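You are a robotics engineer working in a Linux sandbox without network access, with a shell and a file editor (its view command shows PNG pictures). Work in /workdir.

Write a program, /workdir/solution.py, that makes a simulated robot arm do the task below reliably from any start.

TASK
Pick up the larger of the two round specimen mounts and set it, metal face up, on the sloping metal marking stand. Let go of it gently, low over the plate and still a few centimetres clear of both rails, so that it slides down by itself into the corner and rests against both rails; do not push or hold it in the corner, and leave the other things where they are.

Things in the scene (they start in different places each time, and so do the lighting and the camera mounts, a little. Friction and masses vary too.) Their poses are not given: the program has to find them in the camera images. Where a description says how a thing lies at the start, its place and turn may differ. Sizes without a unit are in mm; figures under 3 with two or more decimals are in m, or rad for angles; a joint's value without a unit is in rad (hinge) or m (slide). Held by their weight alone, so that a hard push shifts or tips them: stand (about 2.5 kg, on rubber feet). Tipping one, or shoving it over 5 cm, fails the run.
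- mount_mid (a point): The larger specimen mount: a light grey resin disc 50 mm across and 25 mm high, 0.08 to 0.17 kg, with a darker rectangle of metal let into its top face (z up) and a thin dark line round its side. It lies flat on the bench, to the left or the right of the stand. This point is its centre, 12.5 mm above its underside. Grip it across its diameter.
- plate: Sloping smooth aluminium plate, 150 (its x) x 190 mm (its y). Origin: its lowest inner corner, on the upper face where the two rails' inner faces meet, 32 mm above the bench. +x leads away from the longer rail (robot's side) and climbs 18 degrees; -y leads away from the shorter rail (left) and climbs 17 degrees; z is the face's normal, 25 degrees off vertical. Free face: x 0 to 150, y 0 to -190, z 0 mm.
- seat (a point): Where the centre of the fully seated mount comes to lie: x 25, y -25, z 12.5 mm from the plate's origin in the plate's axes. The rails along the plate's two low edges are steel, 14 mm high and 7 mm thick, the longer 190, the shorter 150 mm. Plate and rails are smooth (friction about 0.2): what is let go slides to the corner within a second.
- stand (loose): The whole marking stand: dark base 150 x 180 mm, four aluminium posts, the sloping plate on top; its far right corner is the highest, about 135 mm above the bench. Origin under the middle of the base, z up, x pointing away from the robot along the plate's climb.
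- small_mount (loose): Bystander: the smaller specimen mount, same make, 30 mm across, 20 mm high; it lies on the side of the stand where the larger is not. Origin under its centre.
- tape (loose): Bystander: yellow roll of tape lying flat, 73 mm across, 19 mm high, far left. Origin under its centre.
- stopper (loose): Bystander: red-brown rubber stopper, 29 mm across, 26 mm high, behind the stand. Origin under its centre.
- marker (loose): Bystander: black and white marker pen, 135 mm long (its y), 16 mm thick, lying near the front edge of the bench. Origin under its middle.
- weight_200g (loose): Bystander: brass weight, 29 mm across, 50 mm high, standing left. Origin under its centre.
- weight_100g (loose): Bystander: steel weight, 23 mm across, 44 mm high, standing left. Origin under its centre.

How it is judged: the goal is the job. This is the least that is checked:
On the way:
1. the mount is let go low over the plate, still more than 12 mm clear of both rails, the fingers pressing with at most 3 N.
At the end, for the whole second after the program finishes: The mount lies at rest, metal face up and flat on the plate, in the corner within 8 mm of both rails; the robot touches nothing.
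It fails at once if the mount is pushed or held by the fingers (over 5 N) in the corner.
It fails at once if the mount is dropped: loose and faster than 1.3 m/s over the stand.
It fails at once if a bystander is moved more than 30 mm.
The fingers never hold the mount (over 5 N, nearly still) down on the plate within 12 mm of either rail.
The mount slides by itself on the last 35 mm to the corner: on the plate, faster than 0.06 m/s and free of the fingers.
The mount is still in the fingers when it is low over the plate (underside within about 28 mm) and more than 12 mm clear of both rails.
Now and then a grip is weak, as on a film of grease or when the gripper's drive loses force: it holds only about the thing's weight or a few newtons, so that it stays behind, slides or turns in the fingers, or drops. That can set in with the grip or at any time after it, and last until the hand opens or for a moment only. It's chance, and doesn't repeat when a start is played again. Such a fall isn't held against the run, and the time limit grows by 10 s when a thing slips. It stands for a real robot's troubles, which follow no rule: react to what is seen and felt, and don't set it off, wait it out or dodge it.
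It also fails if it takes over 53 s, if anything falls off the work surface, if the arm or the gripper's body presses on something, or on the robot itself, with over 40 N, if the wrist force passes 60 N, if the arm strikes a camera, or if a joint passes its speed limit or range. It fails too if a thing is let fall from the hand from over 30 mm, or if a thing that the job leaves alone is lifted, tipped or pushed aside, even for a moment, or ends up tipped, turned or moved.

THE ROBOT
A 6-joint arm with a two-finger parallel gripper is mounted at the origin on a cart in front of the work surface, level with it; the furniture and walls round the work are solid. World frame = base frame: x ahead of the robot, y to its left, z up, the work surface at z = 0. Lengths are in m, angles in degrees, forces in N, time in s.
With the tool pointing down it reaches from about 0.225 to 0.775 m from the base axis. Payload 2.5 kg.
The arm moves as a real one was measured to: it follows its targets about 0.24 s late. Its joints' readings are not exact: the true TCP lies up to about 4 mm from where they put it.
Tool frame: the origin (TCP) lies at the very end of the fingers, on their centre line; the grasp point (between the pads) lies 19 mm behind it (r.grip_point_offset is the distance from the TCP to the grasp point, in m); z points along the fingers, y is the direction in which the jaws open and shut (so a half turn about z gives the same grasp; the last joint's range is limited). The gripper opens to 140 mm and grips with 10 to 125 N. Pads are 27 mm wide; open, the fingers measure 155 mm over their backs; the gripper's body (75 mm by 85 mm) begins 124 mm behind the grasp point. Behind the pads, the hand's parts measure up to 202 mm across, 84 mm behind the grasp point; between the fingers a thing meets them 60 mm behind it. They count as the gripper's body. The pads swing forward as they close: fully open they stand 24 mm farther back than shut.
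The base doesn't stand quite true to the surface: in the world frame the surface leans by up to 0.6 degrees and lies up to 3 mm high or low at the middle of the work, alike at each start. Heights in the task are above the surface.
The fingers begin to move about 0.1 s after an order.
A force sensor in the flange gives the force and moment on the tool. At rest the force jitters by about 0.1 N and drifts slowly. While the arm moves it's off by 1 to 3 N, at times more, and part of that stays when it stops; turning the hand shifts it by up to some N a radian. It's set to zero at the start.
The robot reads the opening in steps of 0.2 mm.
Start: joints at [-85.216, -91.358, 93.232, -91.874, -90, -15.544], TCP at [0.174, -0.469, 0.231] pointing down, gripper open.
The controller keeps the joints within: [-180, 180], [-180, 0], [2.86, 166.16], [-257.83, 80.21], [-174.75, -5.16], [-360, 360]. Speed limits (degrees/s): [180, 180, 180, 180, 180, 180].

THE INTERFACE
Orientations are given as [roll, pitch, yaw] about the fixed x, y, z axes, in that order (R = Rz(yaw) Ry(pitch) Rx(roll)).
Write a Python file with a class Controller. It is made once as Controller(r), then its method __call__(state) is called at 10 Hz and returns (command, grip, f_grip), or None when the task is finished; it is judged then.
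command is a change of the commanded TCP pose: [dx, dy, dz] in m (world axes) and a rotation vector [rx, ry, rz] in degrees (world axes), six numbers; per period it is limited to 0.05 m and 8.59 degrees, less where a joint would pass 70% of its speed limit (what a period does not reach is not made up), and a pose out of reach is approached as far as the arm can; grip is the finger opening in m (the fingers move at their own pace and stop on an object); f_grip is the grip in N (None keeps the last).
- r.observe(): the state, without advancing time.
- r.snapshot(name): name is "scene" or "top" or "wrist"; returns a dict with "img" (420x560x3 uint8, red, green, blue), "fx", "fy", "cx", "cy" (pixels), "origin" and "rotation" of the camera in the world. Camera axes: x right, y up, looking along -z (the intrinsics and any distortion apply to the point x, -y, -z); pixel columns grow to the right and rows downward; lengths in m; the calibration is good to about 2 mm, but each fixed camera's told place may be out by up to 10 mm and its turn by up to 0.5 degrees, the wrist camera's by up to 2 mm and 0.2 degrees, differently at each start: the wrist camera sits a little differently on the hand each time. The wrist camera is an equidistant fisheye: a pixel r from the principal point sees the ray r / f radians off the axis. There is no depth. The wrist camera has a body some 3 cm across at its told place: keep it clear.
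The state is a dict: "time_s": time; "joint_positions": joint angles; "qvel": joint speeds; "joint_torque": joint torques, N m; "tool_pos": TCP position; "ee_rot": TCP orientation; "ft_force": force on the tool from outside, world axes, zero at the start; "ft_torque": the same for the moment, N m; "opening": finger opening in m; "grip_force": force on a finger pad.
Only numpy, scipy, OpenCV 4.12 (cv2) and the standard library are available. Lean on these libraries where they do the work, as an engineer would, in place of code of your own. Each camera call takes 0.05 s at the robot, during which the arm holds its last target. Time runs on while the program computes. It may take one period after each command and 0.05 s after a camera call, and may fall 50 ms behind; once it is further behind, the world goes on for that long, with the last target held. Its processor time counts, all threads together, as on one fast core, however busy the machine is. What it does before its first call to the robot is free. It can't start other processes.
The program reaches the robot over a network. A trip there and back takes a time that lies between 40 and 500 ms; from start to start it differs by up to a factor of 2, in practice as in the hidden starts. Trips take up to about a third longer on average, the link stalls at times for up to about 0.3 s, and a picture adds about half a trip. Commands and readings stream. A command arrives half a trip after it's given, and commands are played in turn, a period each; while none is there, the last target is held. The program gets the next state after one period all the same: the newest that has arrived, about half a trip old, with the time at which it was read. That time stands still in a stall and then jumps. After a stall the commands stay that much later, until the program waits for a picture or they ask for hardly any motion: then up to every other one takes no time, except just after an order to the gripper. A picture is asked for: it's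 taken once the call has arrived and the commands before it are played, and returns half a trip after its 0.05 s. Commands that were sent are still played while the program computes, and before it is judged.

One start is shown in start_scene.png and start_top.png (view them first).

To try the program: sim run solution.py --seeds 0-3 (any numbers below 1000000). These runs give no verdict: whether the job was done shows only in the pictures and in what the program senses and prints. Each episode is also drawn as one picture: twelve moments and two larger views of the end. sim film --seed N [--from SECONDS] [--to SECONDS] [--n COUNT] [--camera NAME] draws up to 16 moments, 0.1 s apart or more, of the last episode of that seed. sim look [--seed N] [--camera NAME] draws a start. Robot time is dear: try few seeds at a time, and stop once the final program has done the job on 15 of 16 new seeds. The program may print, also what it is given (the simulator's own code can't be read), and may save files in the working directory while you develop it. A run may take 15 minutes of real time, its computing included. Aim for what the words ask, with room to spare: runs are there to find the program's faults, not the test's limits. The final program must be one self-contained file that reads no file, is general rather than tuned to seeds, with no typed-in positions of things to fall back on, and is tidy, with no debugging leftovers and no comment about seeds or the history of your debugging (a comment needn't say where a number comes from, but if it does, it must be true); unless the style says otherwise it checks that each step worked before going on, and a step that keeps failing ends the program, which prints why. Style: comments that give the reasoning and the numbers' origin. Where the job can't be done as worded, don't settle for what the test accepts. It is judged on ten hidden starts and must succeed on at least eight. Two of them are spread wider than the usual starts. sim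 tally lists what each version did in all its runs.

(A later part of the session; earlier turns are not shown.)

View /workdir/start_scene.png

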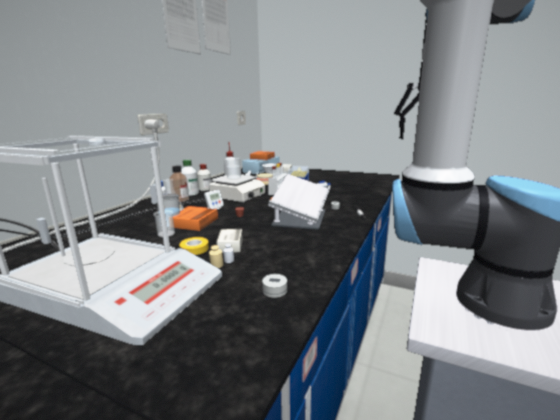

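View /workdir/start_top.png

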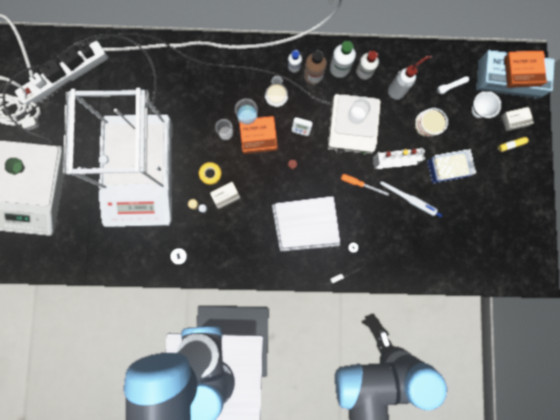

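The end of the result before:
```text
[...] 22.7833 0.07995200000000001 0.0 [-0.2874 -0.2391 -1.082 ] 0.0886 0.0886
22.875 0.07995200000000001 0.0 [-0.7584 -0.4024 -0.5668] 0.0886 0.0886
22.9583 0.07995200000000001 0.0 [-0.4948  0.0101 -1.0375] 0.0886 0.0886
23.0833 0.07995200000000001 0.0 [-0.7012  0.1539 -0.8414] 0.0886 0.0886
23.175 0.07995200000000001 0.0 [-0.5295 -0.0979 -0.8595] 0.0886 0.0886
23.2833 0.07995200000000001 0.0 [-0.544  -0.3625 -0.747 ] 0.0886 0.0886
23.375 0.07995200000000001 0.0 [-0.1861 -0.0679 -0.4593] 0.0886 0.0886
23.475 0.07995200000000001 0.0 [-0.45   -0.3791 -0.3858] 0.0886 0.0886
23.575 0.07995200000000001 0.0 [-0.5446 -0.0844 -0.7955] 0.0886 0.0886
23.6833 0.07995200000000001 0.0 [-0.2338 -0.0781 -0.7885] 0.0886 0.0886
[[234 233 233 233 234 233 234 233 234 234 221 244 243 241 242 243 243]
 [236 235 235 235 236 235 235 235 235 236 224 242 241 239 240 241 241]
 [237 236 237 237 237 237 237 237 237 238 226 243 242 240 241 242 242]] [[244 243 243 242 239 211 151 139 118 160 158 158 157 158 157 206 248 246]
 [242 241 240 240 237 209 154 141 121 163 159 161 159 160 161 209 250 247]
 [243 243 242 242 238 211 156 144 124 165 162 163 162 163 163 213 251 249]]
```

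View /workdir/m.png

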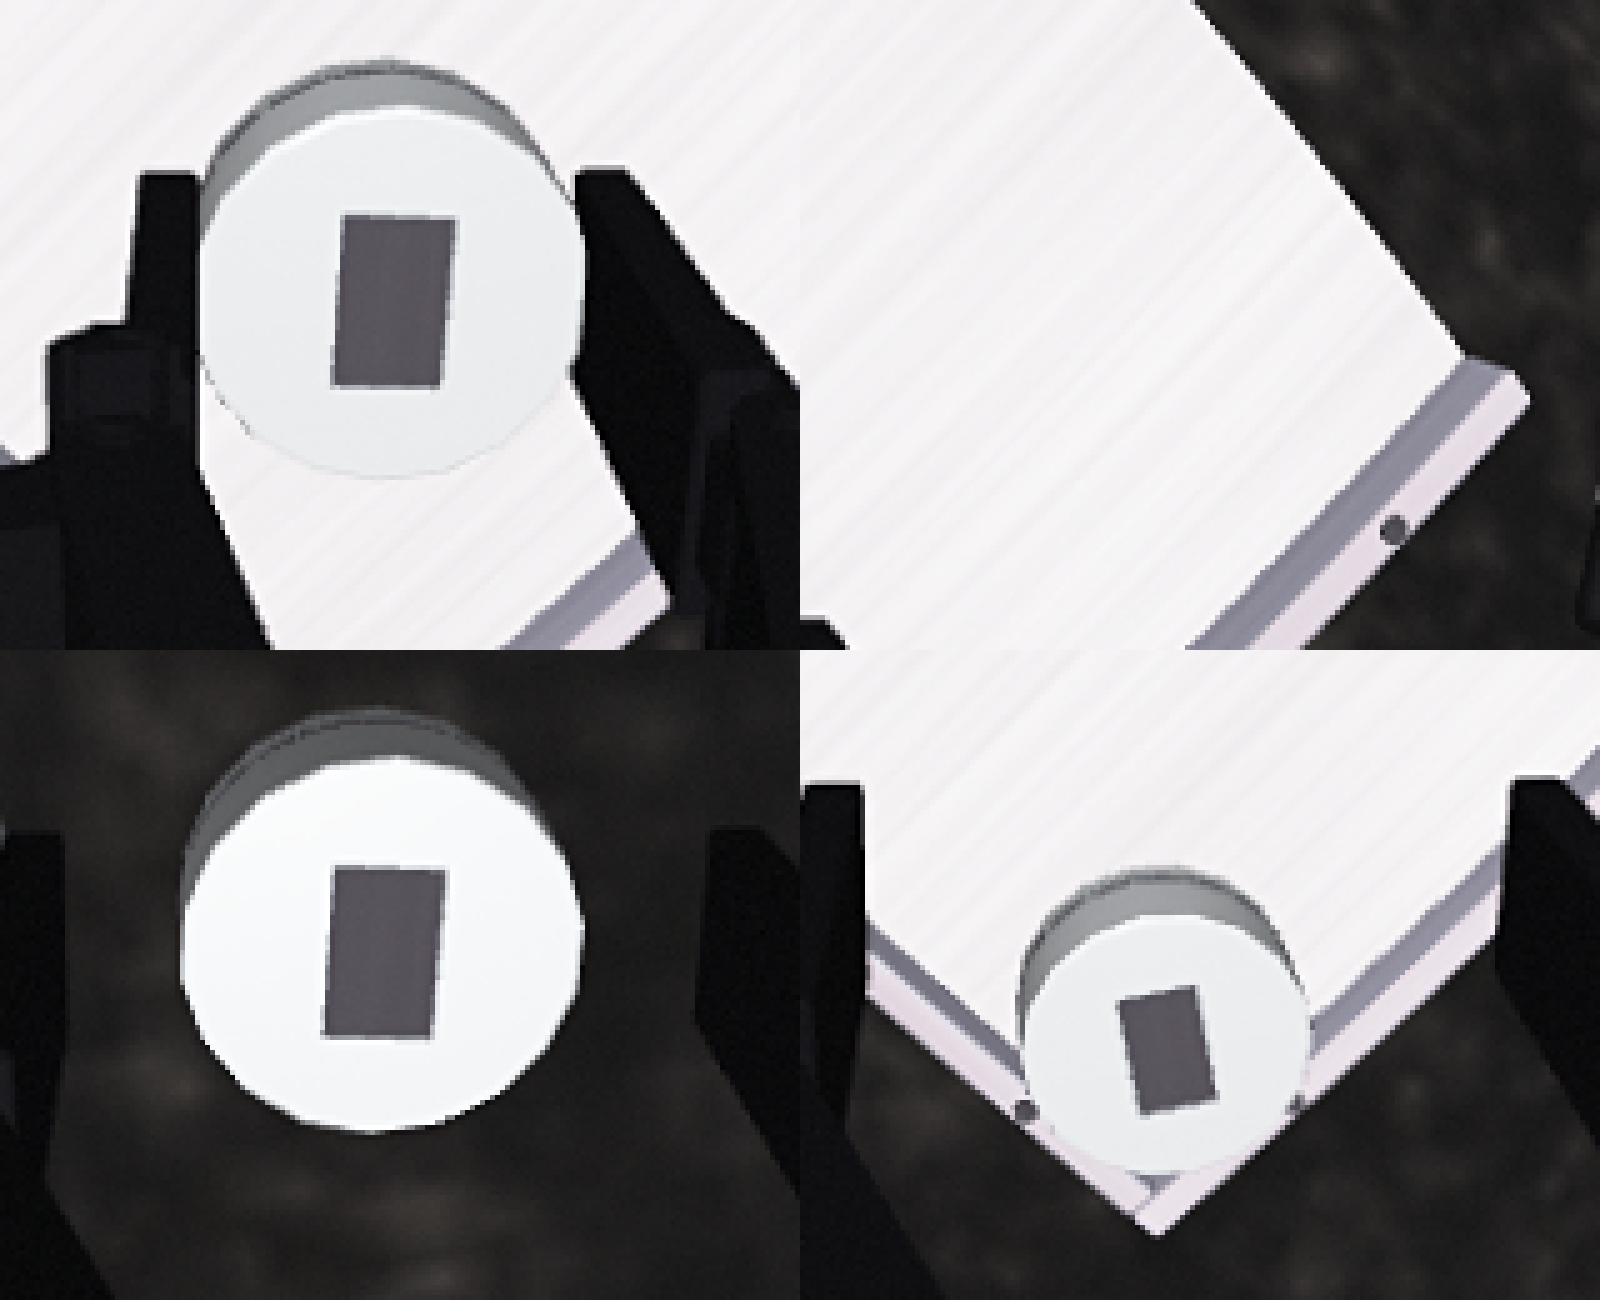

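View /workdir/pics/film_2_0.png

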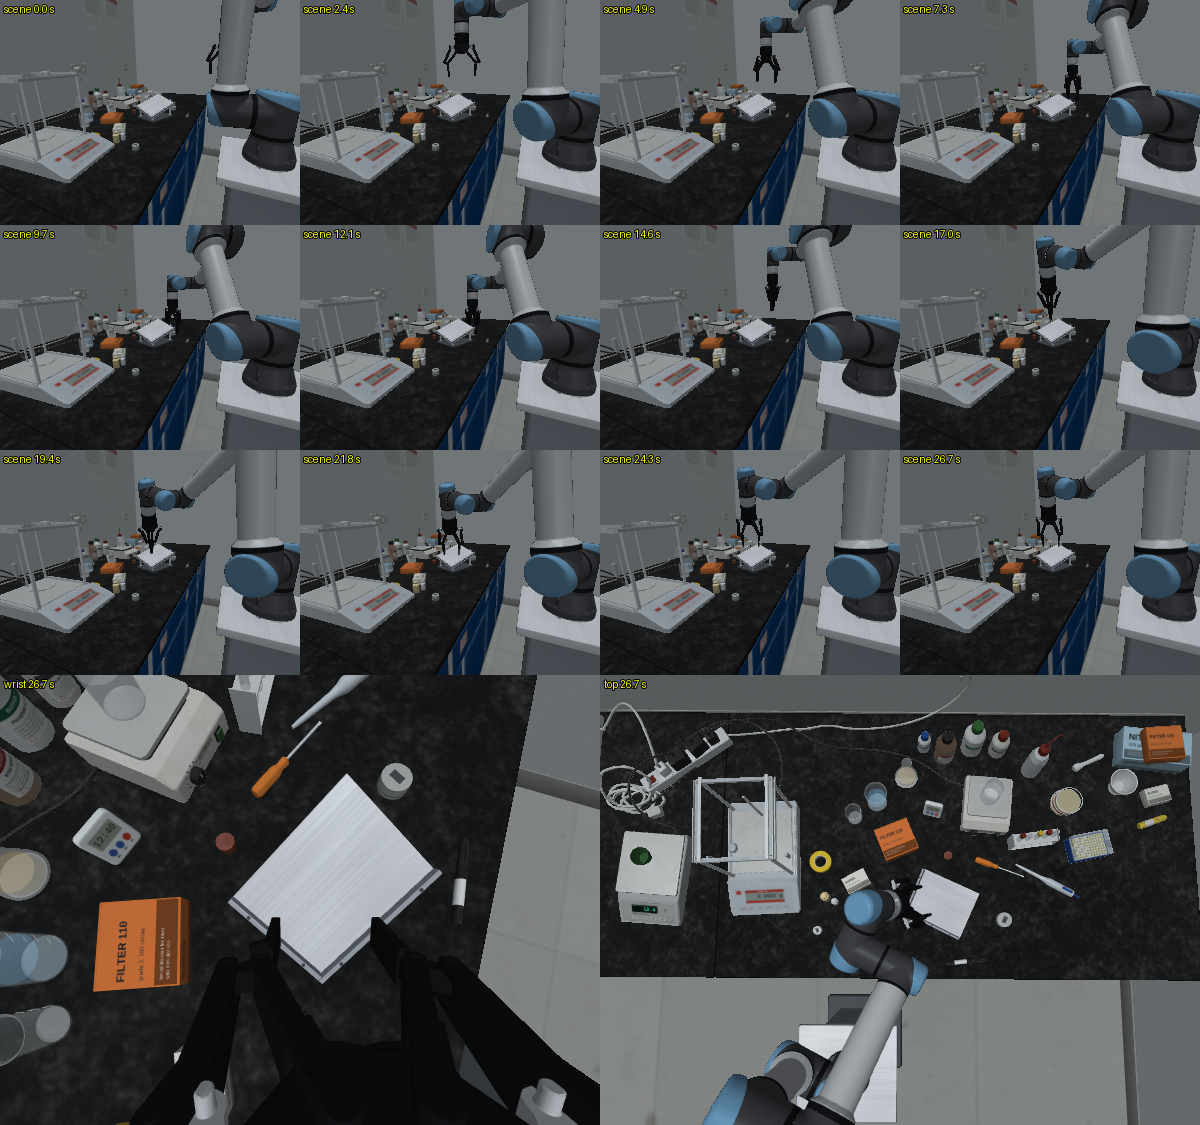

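```bash
cd /workdir; sim film --seed 0 --from 9.6 --to 13.2 --n 12 --camera wrist
```

```text
picture: /workdir/pics/part_0_0.png
```

View /workdir/pics/part_0_0.png

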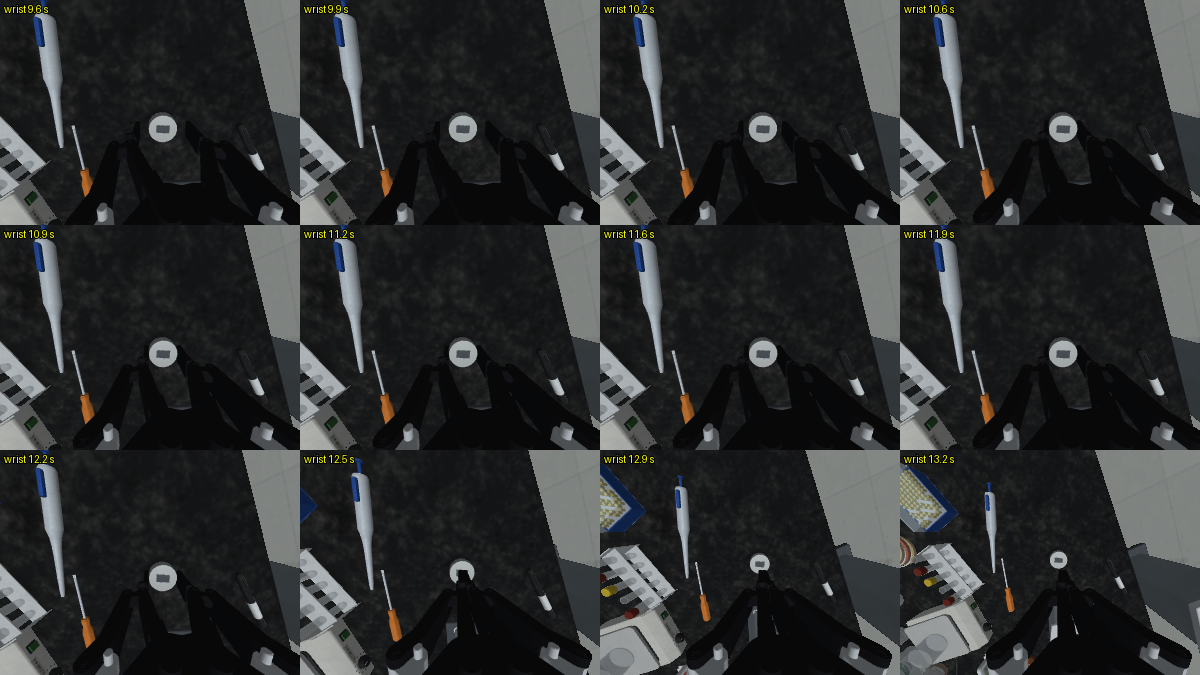

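```bash
cd /workdir; cat > solution.py <<'E'
"""Set the larger specimen mount on the sloping stand and let it slide into the corner.

The top camera finds the stand, the mount and what lies round it.  The wrist camera
then measures them by fitting their known edges.  Over the plate it sees mount and
plate in one picture, so the errors of the arm and of the camera's place cancel out
of the gap between them.

Lengths are in m, angles in degrees, forces in N.  A pose is a 4 x 4 matrix.
"""
import cv2
import numpy as np
from scipy.ndimage import map_coordinates
from scipy.optimize import least_squares
from scipy.spatial.transform import Rotation

# ---- Sizes from the task description.
MOUNT_RADIUS, MOUNT_HEIGHT = 0.025, 0.025
PLATE_X, PLATE_Y, CORNER_HEIGHT = 0.150, 0.190, 0.032
RAIL_HEIGHT, RAIL_WIDTH = 0.014, 0.007
PLATE_TILT = [-18, -18, 0]      # roll, pitch, yaw that make x climb 18 and -y 17 degrees
SEAT_TOLERANCE = 0.008
TALLEST_BYSTANDER = 0.050
MARKER_LENGTH = 0.135
REACH = 0.775
PERIOD = 0.1

# ---- Where to let go.  The point lies on the fall line through the seat (slopes of
# 18 : 17), so the mount meets both rails together.  It is 40 and 38 mm clear of the
# rails and gives a slide of 55 mm, which ends at about 0.5 m/s with friction 0.2.
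RELEASE_XY = (0.065, -0.063)
CARRY_GAP = 0.024               # mount over plate: 10 mm more than the rails' height
CHECK_GAP = 0.007
RELEASE_GAP = 0.0015            # just more than the error of the measured gap

# ---- The grip.
GRIP_FORCE = 20.0               # over ten times the mount's weight
WIDE_OPEN = 0.140
OPEN = 0.076                    # 13 mm of play on each side of the mount
SHUT = 0.035                    # well inside the mount, so that a loss shows at once
HELD_OPENING = (0.043, 0.054)   # on the mount the opening reads 47 to 49 mm
TIP_HEIGHT = 0.005              # TCP over the mount's underside; the pads cover the rest
MAX_GRIPS = 4

# ---- Heights of the TCP over the bench.
SURVEY_HEIGHT = 0.23            # the whole plate is in the wrist view, above the fingers
TRAVEL_HEIGHT = 0.17            # 35 mm above the stand's highest corner
INSPECT_HEIGHT = TALLEST_BYSTANDER + 0.020
CARRY_HEIGHT = TALLEST_BYSTANDER + 0.030    # the tilted mount's edge dips 11 mm
FIRST_LIFT = 0.020              # a mount that slips from here lands flat, where it was

BUMP_FORCE = 15.0               # well above the sensor's 3 N error in motion
TOUCH_FORCE = 4.0               # for the last, slow millimetres over the plate


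class Failure(Exception):
    """A step cannot be done; the message says why."""


class Dropped(Exception):
    """The mount has left the fingers."""


class Bumped(Exception):
    """The hand has met something."""


# ---------------------------------------------------------------- poses

def pose(position=(0, 0, 0), euler=(0, 0, 0)):
    T = np.eye(4)
    T[:3, :3] = Rotation.from_euler("xyz", euler, degrees=True).as_matrix()
    T[:3, 3] = position
    return T


def nudge(step):
    """The pose made of a shift step[:3] and a rotation vector step[3:]."""
    T = np.eye(4)
    T[:3, :3] = Rotation.from_rotvec(step[3:], degrees=True).as_matrix()
    T[:3, 3] = step[:3]
    return T


def difference(start, end):
    """Shift and rotation vector, in the parent's axes, that lead from start to end."""
    turn = Rotation.from_matrix(end[:3, :3] @ start[:3, :3].T)
    return np.r_[end[:3, 3] - start[:3, 3], turn.as_rotvec(degrees=True)]


def apply(T, points):
    return np.asarray(points) @ T[:3, :3].T + T[:3, 3]


def at_height(T, z):
    return pose([0, 0, z - T[2, 3]]) @ T


def hand_down(xy, z, yaw):
    return pose([xy[0], xy[1], z], [180, 0, yaw])


def yaw_of(T):
    return np.degrees(np.arctan2(T[1, 0], T[0, 0]))


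inv, norm = np.linalg.inv, np.linalg.norm
PLATE_MIDDLE = np.array([PLATE_X / 2, -PLATE_Y / 2, 0])
TOP_FACE = pose([0, 0, MOUNT_HEIGHT / 2])       # in the mount's frame, from its centre


def plate_pose(middle_xy, yaw):
    T = pose([0, 0, CORNER_HEIGHT], [0, 0, yaw]) @ pose(euler=PLATE_TILT)
    T[:2, 3] = middle_xy - apply(T, PLATE_MIDDLE)[:2]
    return T


# ---------------------------------------------------------------- pictures

class View:
    """One picture with its camera model."""

    def __init__(self, shot, fisheye):
        self.img = shot["img"]
        self.grey = cv2.cvtColor(self.img, cv2.COLOR_RGB2GRAY).astype(np.float32)
        self.focal = np.array([shot["fx"], shot["fy"]])
        self.centre = np.array([shot["cx"], shot["cy"]])
        self.fisheye = fisheye
        # The half turn makes x right, y down and z forward, as the intrinsics want.
        self.pose = pose(shot["origin"], shot["rotation"]) @ pose(euler=[180, 0, 0])

    def project(self, points):
        q = (points - self.pose[:3, 3]) @ self.pose[:3, :3]
        if self.fisheye:
            off_axis = np.maximum(np.hypot(q[..., 0], q[..., 1]), 1e-9)
            scale = np.arctan2(off_axis, q[..., 2]) / off_axis
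        else:
            scale = 1 / q[..., 2]
        return q[..., :2] * scale[..., None] * self.focal + self.centre

    def rectify(self, plane, half_x, half_y, step):
        """The picture as it falls on a pose's xy plane, and each cell's (x, y) there."""
        xs, ys = (np.arange(-round(h / step), round(h / step) + 1) * step
                  for h in (half_x, half_y))
        cells = np.stack(np.meshgrid(xs, ys, [0.0]), -1)[:, :, 0]
        pixels = self.project(apply(plane, cells)).astype(np.float32)
        return cv2.remap(self.img, pixels, None, cv2.INTER_LINEAR), cells[..., :2]


# ---------------------------------------------------------------- edge fitting
# An edge model is an N x 3 x 3 array: for each sample its place, the edge's
# direction, and the direction from the edge's bright side to its dark side.

def straight_edge(start, end, to_dark, count):
    start, end = np.array(start, float), np.array(end, float)
    along = (end - start) / norm(end - start)
    return np.array([[start + s * (end - start), along, to_dark]
                     for s in np.linspace(0.1, 0.9, count)])


def round_edge(z, angles, sign=1):
    """Part of a rim of the mount; sign is 1 where it is darker outside."""
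    c, s, zero = np.cos(angles), np.sin(angles), np.zeros(len(angles))
    outward = np.c_[c, s, zero]
    return np.stack([MOUNT_RADIUS * outward + [0, 0, z], np.c_[-s, c, zero],
                     sign * outward], 1)


PLATE_OUTLINE = np.concatenate([
    straight_edge([PLATE_X, 0, 0], [PLATE_X, -PLATE_Y, 0], [1, 0, 0], 30),
    straight_edge([0, -PLATE_Y, 0], [PLATE_X, -PLATE_Y, 0], [0, -1, 0], 30),
    straight_edge([-RAIL_WIDTH, 0, RAIL_HEIGHT], [-RAIL_WIDTH, -PLATE_Y, RAIL_HEIGHT],
                  [-1, 0, 0], 30),
    straight_edge([0, RAIL_WIDTH, RAIL_HEIGHT], [PLATE_X, RAIL_WIDTH, RAIL_HEIGHT],
                  [0, 1, 0], 30)])
RAIL_FEET = np.concatenate([
    straight_edge([0, 0, 0], [0, -PLATE_Y, 0], [-1, 0, 0], 30),
    straight_edge([0, 0, 0], [PLATE_X, 0, 0], [0, 1, 0], 30)])
TOP_RIM = round_edge(MOUNT_HEIGHT / 2, np.linspace(0, 2 * np.pi, 72, endpoint=False))


def find_edges(view, T, edges, window):
    """Look across each edge sample, +-window pixels, for the steepest fall in brightness.

    Returns the pixels found, the edges' normals in the picture, and which are good.
    """
    place, along, to_dark = edges.transpose(1, 0, 2)
    pixel, ahead, beside = (view.project(apply(T, place + 1e-4 * d))
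                            for d in (0, along, to_dark))
    normal = (ahead - pixel)[:, ::-1] * [1, -1]
    normal /= norm(normal, axis=1, keepdims=True)
    normal *= np.sign(np.sum(normal * (beside - pixel), 1, keepdims=True))
    offsets = np.arange(-window - 1.5, window + 1.75, 0.5)
    line = pixel[:, None] + offsets[:, None] * normal[:, None]
    profile = map_coordinates(view.grey, [line[..., 1], line[..., 0]], order=1, mode="nearest")
    fall = profile[:, :-4] - profile[:, 4:]             # over 2 pixels, an edge's blur
    rows = np.arange(len(edges))
    peak = np.clip(fall.argmax(1), 1, fall.shape[1] - 2)
    before, top, after = (fall[rows, peak + k] for k in (-1, 0, 1))
    vertex = 0.5 * (after - before) / np.maximum(2 * top - before - after, 1e-6)
    offset = offsets[2:-2][peak] + 0.5 * np.clip(vertex, -1, 1)
    # 25 grey levels are more than the bench's mottling or the plate's brushing.
    good = (top > 25) & (top >= before) & (top >= after)
    return pixel + offset[:, None] * normal, normal, good


def fit_edges(view, T, edges, windows, spread):
    """Refine the pose T by its edges; returns it and the share of edges that agree.

    spread is how far T may be out (three shifts and three turns, in its own axes);
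    it holds the directions that the picture says little about.
    """
    x = np.zeros(6)
    spread = np.array(spread)
    for window in windows:
        found, normal, good = find_edges(view, T @ nudge(x * spread), edges, window)

        def misfit(x):
            pixel = view.project(apply(T @ nudge(x * spread), edges[good, 0]))
            return np.r_[np.sum((pixel - found[good]) * normal[good], 1), x]

        def loss(z):
            # Edges that are hidden or mistaken fade out (Cauchy); the prior does not.
            rho = np.stack([np.log1p(z), 1 / (1 + z), -1 / (1 + z) ** 2])
            rho[0, -6:], rho[1, -6:], rho[2, -6:] = z[-6:], 1, 0
            return rho

        result = least_squares(misfit, x, loss=loss, f_scale=window / 4, max_nfev=12, ftol=1e-3)
        x = result.x
    return T @ nudge(x * spread), np.sum(np.abs(result.fun[:-6]) < 0.8) / len(edges)


# ---------------------------------------------------------------- finding things

def best_match(whiteness, template, allowed):
    """Score and cell of the best fit of a centred template among the allowed cells."""
    pad = len(template) // 2
    score = cv2.matchTemplate(np.pad(whiteness, pad), template, cv2.TM_CCOEFF_NORMED)
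    _, best, _, (column, row) = cv2.minMaxLoc(np.where(allowed, score, np.float32(-1)))
    return best, (row, column)


def bench_map(view, z, step):
    """The half of the arm's reach that lies ahead, as seen on the level z."""
    middle = np.array([0.55, 0.0])
    img, cells = view.rectify(pose([*middle, z]), 0.35, REACH, step)
    return img, cells + middle


def search_plate(view):
    """Rough pose of the plate: a white patch of its shape on the dark bench."""
    step, half = 0.005, 30
    level = apply(plate_pose(np.zeros(2), 0), PLATE_MIDDLE)[2]
    img, cells = bench_map(view, level, step)
    whiteness, in_reach = img.min(2), norm(cells, axis=2) < REACH
    corners = [[-RAIL_WIDTH, RAIL_WIDTH, RAIL_HEIGHT], [PLATE_X, RAIL_WIDTH, RAIL_HEIGHT],
               [PLATE_X, -PLATE_Y, 0], [-RAIL_WIDTH, -PLATE_Y, RAIL_HEIGHT]]
    matches = []
    for yaw in range(-75, 76, 5):       # its x points away from the robot
        outline = apply(plate_pose(np.zeros(2), yaw), corners)[:, :2] / step + half
        template = np.zeros((2 * half + 1,) * 2, np.uint8)
        cv2.fillConvexPoly(template, np.int32(np.round(outline * 16)), 255, shift=4)
        matches.append((*best_match(whiteness, template, in_reach), yaw))
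    score, cell, yaw = max(matches)
    if score < 0.6:
        return None
    return fit_edges(view, plate_pose(cells[cell], yaw), PLATE_OUTLINE, (6, 3),
                     [0.01, 0.01, 1e-4, 0.01, 0.01, 5])[0]


def measure_plate(view, guess, rough):
    """The plate's pose from a wrist picture, or None if its edges are not there."""
    if rough:
        # The top camera's errors come to about 25 mm, some 30 pixels here.
        guess, _ = fit_edges(view, guess, PLATE_OUTLINE, (30, 12, 6),
                             [0.02, 0.02, 0.002, 0.1, 0.1, 4])
    plate, support = fit_edges(view, guess, np.concatenate([PLATE_OUTLINE, RAIL_FEET]),
                               (5, 3, 2), [0.005, 0.005, 0.005, 0.5, 0.5, 2])
    return plate if support > 0.5 else None     # the hand hides up to a third


def search_mount(view, plate, near=None, within=None):
    """Rough place of the large mount on the bench: a white disc with a dark middle."""
    step = 0.002
    if near is None:
        img, cells = bench_map(view, MOUNT_HEIGHT, step)
        allowed = norm(cells, axis=2) < REACH
    else:
        img, cells = view.rectify(pose([*near, MOUNT_HEIGHT]), within + 0.04, within + 0.04, step)
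        allowed, cells = norm(cells, axis=2) < within, cells + near
    allowed &= norm(cells - apply(plate, PLATE_MIDDLE)[:2], axis=2) > PLATE_X / 2
    radius = np.hypot(*np.mgrid[-17:18, -17:18]) * step
    template = np.select([radius < 0.009, radius < MOUNT_RADIUS], [110, 255], 30)
    # The least of the three colours leaves the tape and the brass dark.
    score, cell = best_match(img.min(2), template.astype(np.uint8), allowed)
    return cells[cell] if score > 0.72 else None


def find_inlay(view, face, within):
    """The metal rectangle near a plane's origin: its pose, length and width, or None."""
    step = 0.0004
    img, cells = view.rectify(face, within + 0.016, within + 0.016, step)
    grey = cv2.cvtColor(img, cv2.COLOR_RGB2GRAY)
    white = np.percentile(grey, 90)
    for share in (0.7, 0.85):           # the metal brightens when it catches the light
        contours, tree = cv2.findContours((grey > share * white).astype(np.uint8),
                                          cv2.RETR_CCOMP, cv2.CHAIN_APPROX_NONE)
        for i, contour in enumerate(contours):
            centre, size, angle = cv2.minAreaRect(contour)
            xy, size = cells[0, 0] + np.array(centre) * step, np.array(size) * step
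            is_hole = tree[0, i, 3] >= 0
            filled = cv2.contourArea(contour) * step ** 2 > 0.8 * size.prod()
            if is_hole and filled and 0.008 < size.min() and size.max() < 0.032 \
                    and norm(xy) < within:
                return face @ pose([*xy, 0], [0, 0, angle]), size
    return None


def measure_mount(view, xy):
    """Pose of the mount on the bench and the edge model of its inlay, or None.

    The height follows from the apparent size of the rim.  The inlay's size is not
    given, so it is learnt here: its edges stay visible against the white plate.
    """
    mount, support = fit_edges(view, pose([*xy, MOUNT_HEIGHT / 2]), TOP_RIM, (6, 3, 2),
                               [0.005, 0.005, 0.01, 0.1, 0.1, 0.01])
    inlay = find_inlay(view, mount @ TOP_FACE, 0.006) if support > 0.6 else None
    if inlay is None:
        return None
    frame, size = inv(mount) @ inlay[0], inlay[1]
    corners = apply(frame, np.array([[1, 1, 0], [-1, 1, 0], [-1, -1, 0], [1, -1, 0]])
                    * [*size / 2, 0])
    sides = []
    for start, end in zip(corners, np.roll(corners, -1, 0)):
        inward = np.cross([0, 0, 1], end - start) / norm(end - start)
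        side = straight_edge(start, end, inward, 14)
        found, normal, good = find_edges(view, mount, side, 3)
        if good.sum() < len(side) / 2:
            return None
        # Shift the side on to the edge as measured, which is finer than its contour.
        here, moved = (np.sum((view.project(apply(mount, side[:, 0] + d * inward)) - found)
                              * normal, 1)[good].mean() for d in (0, 0.001))
        side[:, 0] += inward * 0.001 * here / (here - moved)
        sides.append(side)
    return mount, np.concatenate(sides)


def track_mount(view, guess, jaw_axis, inlay_edges, over_plate):
    """Pose of the mount in the fingers, where it may have slid or turned, or None."""
    eye = apply(inv(guess), view.pose[:3, 3])
    # Only the arc that faces the camera shows its grey side against the top face.
    arc = np.arctan2(eye[1], eye[0]) + np.radians(np.linspace(-55, 55, 28))
    if over_plate:
        rims = [round_edge(MOUNT_HEIGHT / 2, arc), round_edge(-MOUNT_HEIGHT / 2, arc, -1)]
    else:
        rims = [TOP_RIM]
    edges = np.concatenate([inlay_edges, *rims])
    inlay = find_inlay(view, guess @ TOP_FACE, 0.022)
    if inlay is not None:
        guess = pose(inlay[0][:3, 3] - (guess @ TOP_FACE)[:3, 3]) @ guess
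    axis = guess[:3, :3].T @ jaw_axis
    best, best_support = None, 0.6
    for turn in (0, 12, -12, 24, -24):  # between flat pads it can only turn about this axis
        start = guess @ TOP_FACE @ nudge(np.r_[0, 0, 0, turn * axis]) @ inv(TOP_FACE)
        mount, support = fit_edges(view, start, edges, (5, 3, 2),
                                   [0.01, 0.01, 0.01, *(0.5 + 6 * np.abs(axis[:2])), 2])
        if support > best_support:
            best, best_support = mount, support
        if best_support > 0.85:
            break
    return best


def map_obstacles(view, mount_xy):
    """(x, y) of all that shows against the dark bench, but for the mount itself."""
    step = 0.003
    img, cells = bench_map(view, MOUNT_HEIGHT, step)
    brightness = img.max(2)
    # The picture's blur widens the mount by up to 6 mm.
    taken = (brightness > 110) & (norm(cells - mount_xy, axis=2) > MOUNT_RADIUS + 0.006)
    points = [cells[taken]]
    # Of the black marker only the white label shows (about 43 x 16 mm, off its middle),
    # so its line is kept free on both sides of any patch like that.
    for contour in cv2.findContours(taken.astype(np.uint8), cv2.RETR_EXTERNAL,
                                    cv2.CHAIN_APPROX_NONE)[0]:
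        patch = cells[contour[:, 0, 1], contour[:, 0, 0]]
        size = np.sort(cv2.minAreaRect(contour)[1]) * step
        if 0.008 < size[0] < 0.024 and max(0.028, 1.7 * size[0]) < size[1] < 0.060:
            along = np.linalg.eigh(np.cov(patch.T))[1][:, 1]
            extent = MARKER_LENGTH - size[1]
            points += [patch + s * along for s in np.linspace(-extent, extent, 9)]
    return np.concatenate(points)


def choose_grip_yaw(xy, obstacles, plate, preferred):
    """The hand's yaw that keeps it clearest of the neighbours, and that clearance."""
    x, y = np.meshgrid(np.linspace(-RAIL_WIDTH, PLATE_X, 30), np.linspace(RAIL_WIDTH, -PLATE_Y, 30))
    stand = apply(plate, np.c_[x.ravel(), y.ravel(), np.zeros(x.size)]) + [0, 0, RAIL_HEIGHT]
    points = np.r_[stand, np.c_[obstacles, np.full(len(obstacles), TALLEST_BYSTANDER)]]
    offset = points[:, :2] - xy
    # Closer than the mount's own radius nothing can lie: that is the marker's spare line.
    keep = (norm(offset, axis=1) < 0.2) & (norm(offset, axis=1) > MOUNT_RADIUS + 0.006)
    offset, height = offset[keep], points[keep, 2]
    # The hand seen from above: 27 mm pads, and links that bulge outward higher up.
    half_length = OPEN / 2 + np.interp(height, [0.05, 0.10], [0.018, 0.045])
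    half_width = np.interp(height, [0.05, 0.10, 0.14], [0.014, 0.020, 0.043])
    choices = []
    for turn in range(-90, 91, 5):
        local = np.abs(offset @ pose(euler=[0, 0, preferred + turn])[:2, :2])
        outside = local - np.c_[half_width, half_length]
        distance = norm(np.maximum(outside, 0), axis=1) + np.minimum(outside.max(1), 0)
        clearance = distance.min(initial=0.03)      # more than 30 mm gains nothing
        choices.append((clearance - 3e-5 * abs(turn), preferred + turn, clearance))
    return max(choices)[1:]


# ---------------------------------------------------------------- the job

class Controller:
    """Runs the job as a generator that yields one motion command a period."""

    def __init__(self, r):
        self.robot = r
        self.state = r.observe()
        self.home = self.target = self.tool()   # target: the sum of the commands sent
        self.grip = WIDE_OPEN
        self.holding = False
        self.plate = None
        self.top_error = np.zeros(2)            # what to add to the top camera's places
        self.obstacles = None
        self.inlay_edges = None
        self.in_hand = None                     # the mount's pose in the tool frame
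        self.job = self.run()

    def __call__(self, state):
        self.state = state
        command = next(self.job, None)
        return None if command is None else (command, self.grip, GRIP_FORCE)

    def say(self, text):
        print(f"{self.state['time_s']:5.1f} s  {text}")

    def tool(self):
        return pose(self.state["tool_pos"], self.state["ee_rot"])

    def look(self, camera="wrist"):
        return View(self.robot.snapshot(camera), fisheye=camera == "wrist")

    # ---- motion

    def tick(self, command=np.zeros(6)):
        """Send one command, then check that a held mount is still there."""
        position = self.target[:3, 3] + command[:3]
        self.target = nudge(command) @ self.target
        self.target[:3, 3] = position
        yield command
        if self.holding and self.state["opening"] < HELD_OPENING[0]:
            self.holding = False
            raise Dropped

    def wait(self, seconds, until=lambda: False):
        """Hold still for so long, or until a condition holds; returns whether it does."""
        for _ in range(round(seconds / PERIOD)):
            if until():
                break
            yield from self.tick()
        return until()

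    def move(self, goal, speed=0.35, settle=True, force_limit=BUMP_FORCE):
        """Go straight to goal, easing in and out, at most at speed and 90 degrees/s."""
        force = np.array(self.state["ft_force"])

        def feel():
            if norm(self.state["ft_force"] - force) > force_limit:
                raise Bumped

        def arrived():
            feel()
            error = difference(self.tool(), goal)
            return norm(error[:3]) < 0.0006 and norm(error[3:]) < 0.2

        for _ in range(2):
            way = difference(self.target, goal)
            # The second term keeps the acceleration under 1 m/s^2.
            seconds = max(np.pi / 2 * norm(way[:3]) / speed, np.pi * np.sqrt(norm(way[:3]) / 2),
                          np.pi / 2 * norm(way[3:]) / 90, 2 * PERIOD)
            phase = np.linspace(0, np.pi, int(np.ceil(seconds / PERIOD)) + 1)
            for share in np.diff(-np.cos(phase) / 2):
                yield from self.tick(share * way)
                feel()
            # The arm's lag, a round trip and a stall come to less than 2 s.
            if not settle or (yield from self.wait(2.0, arrived)):
                return
            self.target = self.tool()           # a command was cut short: make it up
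        if norm(difference(self.tool(), goal)[:3]) > 0.003:
            raise Failure(f"the arm does not reach {goal[:3, 3].round(3)}")

    def travel(self, goal):
        """Take the empty hand up, across and down to goal, over the stand."""
        z = max(TRAVEL_HEIGHT, goal[2, 3])
        if self.target[2, 3] < TRAVEL_HEIGHT - 0.001:
            yield from self.move(at_height(self.target, TRAVEL_HEIGHT), settle=False)
        if goal[2, 3] < z:
            yield from self.move(at_height(goal, z), settle=False)
            yield from self.wait(0.2)           # so that the arm's lag cuts no corner
        yield from self.move(goal)

    def open_hand(self):
        self.holding, self.grip = False, OPEN
        if not (yield from self.wait(3.0, lambda: abs(self.state["opening"] - OPEN) < 0.003)):
            raise Failure("the fingers do not open")

    # ---- looking

    def uphill_yaw(self):
        """The yaw at which the jaws lie level across the plate, the camera uphill."""
        return np.degrees(np.arctan2(-self.plate[1, 2], -self.plate[0, 2]))

    def survey_pose(self, xy):
        # Set back by 55 mm, the hand has the place in the clear upper half of its view.
        return hand_down(xy, SURVEY_HEIGHT, self.uphill_yaw()) @ pose([-0.055, 0, 0])

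    def survey(self):
        """Find stand, mount and neighbours; returns the mount's rough place."""
        for _ in range(3):
            view = self.look("top")
            self.plate = search_plate(view)
            xy = None if self.plate is None else search_mount(view, self.plate)
            if xy is not None:
                break
        else:
            raise Failure("the top camera does not show both the stand and the large mount")
        middle = apply(self.plate, PLATE_MIDDLE)[:2]
        yield from self.travel(self.survey_pose(middle))
        self.update_plate(self.look(), rough=True)
        self.top_error = apply(self.plate, PLATE_MIDDLE)[:2] - middle
        self.obstacles = map_obstacles(view, xy) + self.top_error
        self.say(f"stand at {(middle + self.top_error).round(3)}, "
                 f"turned {yaw_of(self.plate):.0f} degrees")
        return xy + self.top_error

    def update_plate(self, view, rough=False):
        """Measure the plate, in new pictures if need be; returns the picture used."""
        for _ in range(3):
            plate = measure_plate(view, self.plate, rough)
            if plate is not None:
                self.plate = plate
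                return view
            view, rough = self.look(), True
        raise Failure("the plate's edges cannot be measured")

    def see_held_mount(self, view, over_plate):
        """Update the mount's pose in the hand; returns how it has moved, None if unseen."""
        tool = self.tool()
        mount = track_mount(view, tool @ self.in_hand, tool[:3, 1], self.inlay_edges, over_plate)
        if mount is None:
            return None
        before, self.in_hand = self.in_hand, inv(tool) @ mount
        return difference(before, self.in_hand)

    def see_mount_on_plate(self):
        """The mount's distances from the two rails, if it lies face up on the plate."""
        view = self.update_plate(self.look())
        face = self.plate @ pose(PLATE_MIDDLE + [0, 0, MOUNT_HEIGHT])
        inlay = find_inlay(view, face, 0.10)
        if inlay is None:
            return None
        x, y, _ = apply(inv(self.plate), inlay[0][:3, 3])
        return np.array([x, -y]) - MOUNT_RADIUS if x > 0 > y and x < PLATE_X and y > -PLATE_Y else None

    def find_fallen_mount(self):
        """After a drop: the mount's place on the bench, or None if it is on the plate."""
        xy = self.tool()[:2, 3]
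        middle = apply(self.plate, PLATE_MIDDLE)[:2]
        if self.target[2, 3] < FIRST_LIFT + 0.02:
            yield from self.move(at_height(self.target, INSPECT_HEIGHT))
            yield from self.open_hand()
            found = search_mount(self.look(), self.plate, xy, 0.04)
            if found is not None:
                return found
        else:
            yield from self.move(pose([0, 0, 0.03]) @ self.target, settle=False)
        self.grip = WIDE_OPEN                   # takes the fingers out of the view
        yield from self.travel(self.survey_pose((xy + middle) / 2))
        found = search_mount(self.look(), self.plate, xy, 0.25)
        if found is not None:
            return found
        yield from self.travel(self.survey_pose(middle))
        if self.see_mount_on_plate() is not None:
            return None
        yield from self.travel(self.home)
        found = search_mount(self.look("top"), self.plate)
        if found is None:
            raise Failure("the fallen mount is nowhere to be seen with its metal face up")
        return found + self.top_error

    # ---- handling

    def approach(self, xy):
        """Bring the open hand over the mount and measure it; returns the gripping pose."""
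        self.grip = OPEN
        yaw, clearance = choose_grip_yaw(xy, self.obstacles, self.plate, self.uphill_yaw())
        self.say(f"mount at {xy.round(3)}, fingers {clearance * 1000:.0f} mm clear of its neighbours")
        if clearance < -0.005:      # the map's blur makes things about 5 mm too wide
            raise Failure("there is no room for the fingers beside the mount")
        over = hand_down(xy, INSPECT_HEIGHT, yaw)
        shift = difference(self.target, over)
        if norm(shift[:3]) < 0.03 and norm(shift[3:]) < 20:
            yield from self.move(over)
        else:
            yield from self.travel(over)
        for _ in range(3):
            view = self.look()
            found = search_mount(view, self.plate, xy, 0.03)
            seen = None if found is None else measure_mount(view, found)
            # Bench and arm together are out by less than 10 mm in height.
            if seen is not None and abs(seen[0][2, 3] - MOUNT_HEIGHT / 2) < 0.010:
                mount, self.inlay_edges = seen
                grip_pose = hand_down(mount[:2, 3], mount[2, 3] - MOUNT_HEIGHT / 2 + TIP_HEIGHT, yaw)
                self.in_hand = inv(grip_pose) @ mount
                return grip_pose
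        raise Failure("the wrist camera does not find the mount flat with its metal face up")

    def pick(self, grip_pose):
        """Grip the mount and lift it a little; returns whether it is firmly held."""
        yield from self.move(at_height(grip_pose, INSPECT_HEIGHT - 0.01), settle=False)
        yield from self.move(grip_pose, speed=0.08)
        self.grip = SHUT
        yield from self.wait(2.0, lambda: self.state["grip_force"] > 0.7 * GRIP_FORCE)
        yield from self.wait(0.2)
        if self.state["grip_force"] < 0.5 * GRIP_FORCE \
                or not HELD_OPENING[0] < self.state["opening"] < HELD_OPENING[1]:
            self.say(f"poor grip: {self.state['grip_force']:.0f} N "
                     f"at {self.state['opening'] * 1000:.0f} mm")
            return False
        self.holding = True
        # Closing presses the mount on the bench, and that force goes as it lifts.
        yield from self.move(pose([0, 0, FIRST_LIFT]) @ grip_pose, speed=0.05,
                             force_limit=2 * BUMP_FORCE)
        moved = self.see_held_mount(self.look(), over_plate=False)
        # The jaws centre the mount along y; a shift along the fingers or a turn is a slip.
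        if moved is None or abs(moved[2]) > 0.004 or abs(moved[4]) > 8:
            self.say("the mount has slipped in the fingers")
            return False
        return True

    def put_back(self, grip_pose):
        """Lower the mount to where it was picked up, let go, and rise to look again."""
        if self.holding:
            # A mount that has slid down meets the bench early: go slowly and feel for it.
            yield from self.move(pose([0, 0, FIRST_LIFT]) @ grip_pose, speed=0.15)
            try:
                yield from self.move(pose([0, 0, 0.003]) @ grip_pose, speed=0.02,
                                     force_limit=TOUCH_FORCE)
            except Bumped:
                pass
        yield from self.open_hand()
        yield from self.move(at_height(self.target, INSPECT_HEIGHT), settle=False,
                             force_limit=np.inf)

    def pose_over_plate(self, gap, xy=RELEASE_XY):
        """The hand's pose that holds the mount parallel to the plate, gap above it.

        The jaws lie level, so the mount slides out between them without touching.
        """
        normal = self.plate[:3, 2]
        level = np.cross(normal, [0, 0, 1])
        level /= norm(level)
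        wanted = np.c_[np.cross(level, normal), normal, level]
        mount_up = self.in_hand[:3, 2]
        sideways = np.cross(np.cross(mount_up, [0, 1, 0]), mount_up)
        sideways /= norm(sideways)
        held = np.c_[np.cross(sideways, mount_up), mount_up, sideways]
        T = np.eye(4)
        T[:3, :3] = wanted @ held.T
        centre = apply(self.plate, [*xy, gap + MOUNT_HEIGHT / 2])
        T[:3, 3] = centre - T[:3, :3] @ self.in_hand[:3, 3]
        return T

    def plan_carry(self):
        """Waypoints from the pick to over the plate, as low as is safe, so a fall is short.

        The hand rises, takes on the plate's slope outside the stand, and then
        follows the plate's face to the release point.
        """
        start, end = self.target, self.pose_over_plate(CARRY_GAP)
        margin = 0.055          # the mount's radius, the fingers and the rail
        for share in np.linspace(0, 1, 50):
            entry = end.copy()
            entry[:2, 3] += share * (start[:2, 3] - end[:2, 3])
            entry[2, 3] -= (entry[:3, 3] - end[:3, 3]) @ self.plate[:3, 2] / self.plate[2, 2]
            x, y, _ = apply(inv(self.plate), entry[:3, 3])
            if not (-margin < x < PLATE_X + margin and -PLATE_Y - margin < y < margin):
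                break
        entry[2, 3] = max(entry[2, 3], CARRY_HEIGHT)
        return [at_height(start, entry[2, 3]), entry, end]

    def lower(self):
        """Bring the mount down to just over the plate; returns whether it is there.

        It is measured before each step, as it may have shifted in the fingers.
        """
        for _ in range(5):
            view = self.update_plate(self.look())
            moved = self.see_held_mount(view, over_plate=True)
            yield from self.tick()
            if moved is None:
                return False
            mount = inv(self.plate) @ self.tool() @ self.in_hand
            gap = mount[2, 3] - MOUNT_HEIGHT / 2
            tilt = np.degrees(np.arccos(min(mount[2, 2], 1)))
            self.say(f"mount {gap * 1000:.1f} mm over the plate, {tilt:.1f} degrees off parallel")
            if gap > CHECK_GAP + 0.003 or tilt > 3:
                yield from self.move(self.pose_over_plate(CHECK_GAP), speed=0.05)
                continue
            try:
                yield from self.move(self.pose_over_plate(RELEASE_GAP), speed=0.012,
                                     force_limit=TOUCH_FORCE)
            except Bumped:
                self.say("the mount has touched the plate")
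                yield from self.move(self.tool() @ pose([0, 0, -0.001]), force_limit=np.inf)
            return True
        return False

    def place(self):
        """Carry the mount to the plate and let go; if it can't be set flat, come back."""
        rise, entry, end = self.plan_carry()
        yield from self.move(rise, settle=False)
        yield from self.move(entry, settle=False)
        yield from self.move(end, speed=0.2)
        if not (yield from self.lower()):
            self.say("the mount does not sit squarely in the fingers")
            for waypoint in (pose([0, 0, 0.01]) @ end, entry, rise):
                yield from self.move(waypoint, speed=0.2, settle=False)
            return False
        yield from self.open_hand()
        self.say("let go")
        yield from self.wait(1.0)               # the slide takes less than a second
        yield from self.move(self.target @ pose([0, 0, -0.07]))
        return True

    def check_seat(self):
        for _ in range(3):
            clear = self.see_mount_on_plate()
            if clear is not None and np.abs(clear).max() < SEAT_TOLERANCE / 2:
                self.say(f"done: the mount is seated, {(clear * 1000).round(1)} mm from the rails")
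                return
            yield from self.wait(0.5)
        # Gripping or pushing it beside a rail is forbidden, so there is no second try.
        raise Failure("the mount is not seen face up on the plate" if clear is None else
                      f"the mount has stopped {(clear * 1000).round(1)} mm from the rails")

    def do_job(self):
        xy = yield from self.survey()
        for _ in range(MAX_GRIPS):
            grip_pose = yield from self.approach(xy)
            xy = grip_pose[:2, 3]
            try:
                if (yield from self.pick(grip_pose)) and (yield from self.place()):
                    break
                yield from self.put_back(grip_pose)
            except Dropped:
                self.say("the mount has slipped out of the fingers")
                xy = yield from self.find_fallen_mount()
                if xy is None:
                    self.say("it fell on the plate, so it was not let go as planned")
                    break
            except Bumped:
                self.say("the hand has met something; backing off")
                yield from self.back_off()
                if self.holding:
                    raise Failure("the way to the plate is blocked")
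                yield from self.put_back(grip_pose)
        else:
            raise Failure(f"the mount was not placed in {MAX_GRIPS} grips")
        yield from self.check_seat()

    def back_off(self):
        yield from self.move(self.tool() @ pose([0, 0, -0.015]), force_limit=np.inf)

    def run(self):
        try:
            yield from self.do_job()
        except Failure as why:
            self.say(f"stopped: {why}")
        except (Bumped, Dropped) as why:
            self.say(f"stopped: {why.__doc__}")
E
cat > off.py <<'E'
from solution import *
import solution as S, pickle, time, sys
np.set_printoptions(precision=4,suppress=True,linewidth=150)
_f=S.fit_edges
def fe(*a):
    r=_f(*a); print('     support %.2f'%r[1],end=''); return r
S.fit_edges=fe
_b=S.best_match; sc=[]
def bm(*a):
    r=_b(*a); sc.append(r[0]); return r
S.best_match=bm
def P(n,T): print('\n',n,T[:3,3]*1000,Rotation.from_matrix(T[:3,:3]).as_euler('xyz',degrees=True).round(2))
d,log=pickle.load(open('d/p1_6.pkl','rb'))
V={k:View(v[0],'top' not in k) for k,v in d.items()}; TL={k:pose(v[1]['tool_pos'],v[1]['ee_rot']) for k,v in d.items()}
t=time.process_time(); pl=search_plate(V['top']); P('top',pl); print(max(sc),time.process_time()-t)
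t=time.process_time(); xy=search_mount(V['top'],pl); print(xy,sc[-1],time.process_time()-t)
t=time.process_time(); ob=map_obstacles(V['top'],xy); print(choose_grip_yaw(xy,ob,pl,-50),time.process_time()-t)
t=time.process_time(); pl=measure_plate(V['stand'],pl,True); P('stand',pl); print(time.process_time()-t)
for k in ('hover','low','rel','end'):
    p2=measure_plate(V[k],pl,False); P(k,p2); print(apply(p2,[.065,-.063,0])*1000)
for k in ('m1','m3','m4','m2'):
    x=search_mount(V[k],pl,xy,.03); m,ed=measure_mount(V[k],x); P(k+' %.2f'%sc[-1],m); print(norm(ed[0,0]-ed[13,0])/.8,norm(ed[14,0]-ed[27,0])/.8,ed[:,0].mean(0))
ih=inv(TL['m3'])@m; P('ih',ih)
for k in ('m4','held','hover','low'):
    t=time.process_time();mm=track_mount(V[k],TL[k]@ih,TL[k][:3,1],ed,k in('hover','low')); P(k,inv(TL[k])@mm);print(time.process_time()-t)
for k in ('rel','end'):
    t=time.process_time();p2=measure_plate(V[k],pl,False); i=find_inlay(V[k],p2@pose(PLATE_MIDDLE+[0,0,.025]),.1); P(k,inv(p2)@i[0]); print(i[1],time.process_time()-t)
t=pickle.load(open('d/p0.pkl','rb'))['top']
for i in range(1,9):
    t['img']=cv2.imread(f'pics/look_{i}.png')[:,:,::-1].copy(); v=View(t,False); sc.clear(); pl=search_plate(v); s=max(sc); xy=search_mount(v,pl)
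    print(apply(pl,PLATE_MIDDLE),yaw_of(pl),s,xy,sc[-1],choose_grip_yaw(xy,map_obstacles(v,xy),pl,yaw_of(pl)-45))
E
python3 off.py
```

```text
     support 0.94
 top [ 463.1084 -142.8634   30.5748] [-17.85 -18.15  -5.48]
0.9713364243507385 0.04173800299999997
[0.452 0.052] 0.8978005647659302 0.060655308000000074
(-15, np.float64(0.03)) 0.02233858600000005
     support 0.97     support 0.87
 stand [ 460.5928 -139.855    31.2161] [-17.85 -17.78  -5.67]
0.014307400999999942
     support 0.58
 hover [ 459.9313 -140.0805   30.6171] [-17.74 -17.61  -5.66]
[ 509.8864 -205.3307   68.5764]
     support 0.56
 low [ 460.1152 -139.925    30.4944] [-17.91 -17.64  -5.68]
[ 509.9769 -205.1312   68.6514]
     support 0.57
 rel [ 460.3657 -140.9257   29.0356] [-18.06 -17.74  -5.59]
[ 510.22   -205.9914   67.4414]
     support 0.62
 end [ 460.1396 -140.7194   29.1572] [-17.92 -17.73  -5.63]
[ 509.9968 -205.871    67.4135]
     support 1.00
 m1 0.94 [452.0594  56.1527   4.1989] [-0. -0. -0.]
0.02357654724121094 0.014786744689941409 [ 0.     -0.      0.0125]
     support 1.00
 m3 0.92 [452.5203  57.0161   4.9121] [-0.  0. -0.]
0.023824412536621098 0.014859971618652346 [0.     0.0003 0.0125]
     support 0.90
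 m4 0.91 [451.7577  57.269    4.4349] [ 0. -0. -0.]
0.02386332092285156 0.014847492980957028 [0.     0.0003 0.0125]
     support 1.00
 m2 0.94 [452.2948  56.7832   4.7739] [-0. -0.  0.]
0.023469772338867184 0.014811715698242191 [0.0001 0.0002 0.0125]

 ih [-2.0029  0.291   3.2288] [180.    -0.   -98.04]
     support 0.95
 m4 [-2.5107  1.3039  3.9061] [-179.68    0.18  -97.89]
0.008510086999999888
     support 0.95
 held [-2.5     1.2779  3.916 ] [-179.67    0.2   -97.92]
0.008407566000000033
     support 1.00
 hover [-2.307   1.2618  2.3889] [-178.55   -0.03  -97.92]
0.008230026999999973
     support 1.00
 low [-2.314   1.2725  2.3918] [-178.52   -0.07  -97.92]
0.008173135999999914
     support 0.57
 rel [ 24.4731 -24.5862  25.    ] [ 0.    0.   55.71]
[0.0147 0.0233] 0.03563174499999988
     support 0.62
 end [ 24.5539 -24.5692  25.    ] [ 0.    0.   56.31]
[0.0146 0.0232] 0.03552269799999985
     support 0.79[ 0.5481 -0.3018  0.0814] -22.158246323955364 0.9639373421669006 [ 0.5  -0.51] 0.9034175276756287 (np.float64(-67.15824632395537), np.float64(0.03))
     support 0.88[ 0.5803 -0.1999  0.081 ] 21.695609576289122 0.9538582563400269 [ 0.45  -0.448] 0.9018807411193848 (np.float64(26.695609576289122), np.float64(0.03))
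     support 1.00[ 0.6103 -0.2009  0.0803] -17.06137755498377 0.9517219662666321 [ 0.46  -0.334] 0.9121330380439758 (np.float64(7.938622445016229), np.float64(0.03))
     support 1.00[ 0.4864 -0.2241  0.0816] 4.552135037543449 0.9625205397605896 [ 0.516 -0.406] 0.8978501558303833 (np.float64(-115.44786496245655), np.float64(0.025873943052124298))
     support 0.72[ 0.4541 -0.1561  0.0813] -17.26031895133877 0.9308105707168579 [ 0.58  -0.318] 0.8866373896598816 (np.float64(-62.260318951338775), np.float64(0.03))
     support 1.00[ 0.5665 -0.2318  0.0809] -8.838347798139962 0.969107449054718 [0.42  0.124] 0.8944782614707947 (np.float64(-53.838347798139964), np.float64(0.03))
     support 1.00[ 0.5412 -0.2146  0.08  ] -6.95608971305609 0.9710600972175598 [0.486 0.074] 0.9106638431549072 (np.float64(-16.956089713056087), np.float64(0.03))
     support 0.53[ 0.5023 -0.1525  0.0814] -11.860105677613936 0.9565001130104065 [ 0.46  -0.382] 0.8765788674354553 (np.float64(8.139894322386063), np.float64(0.03))
```

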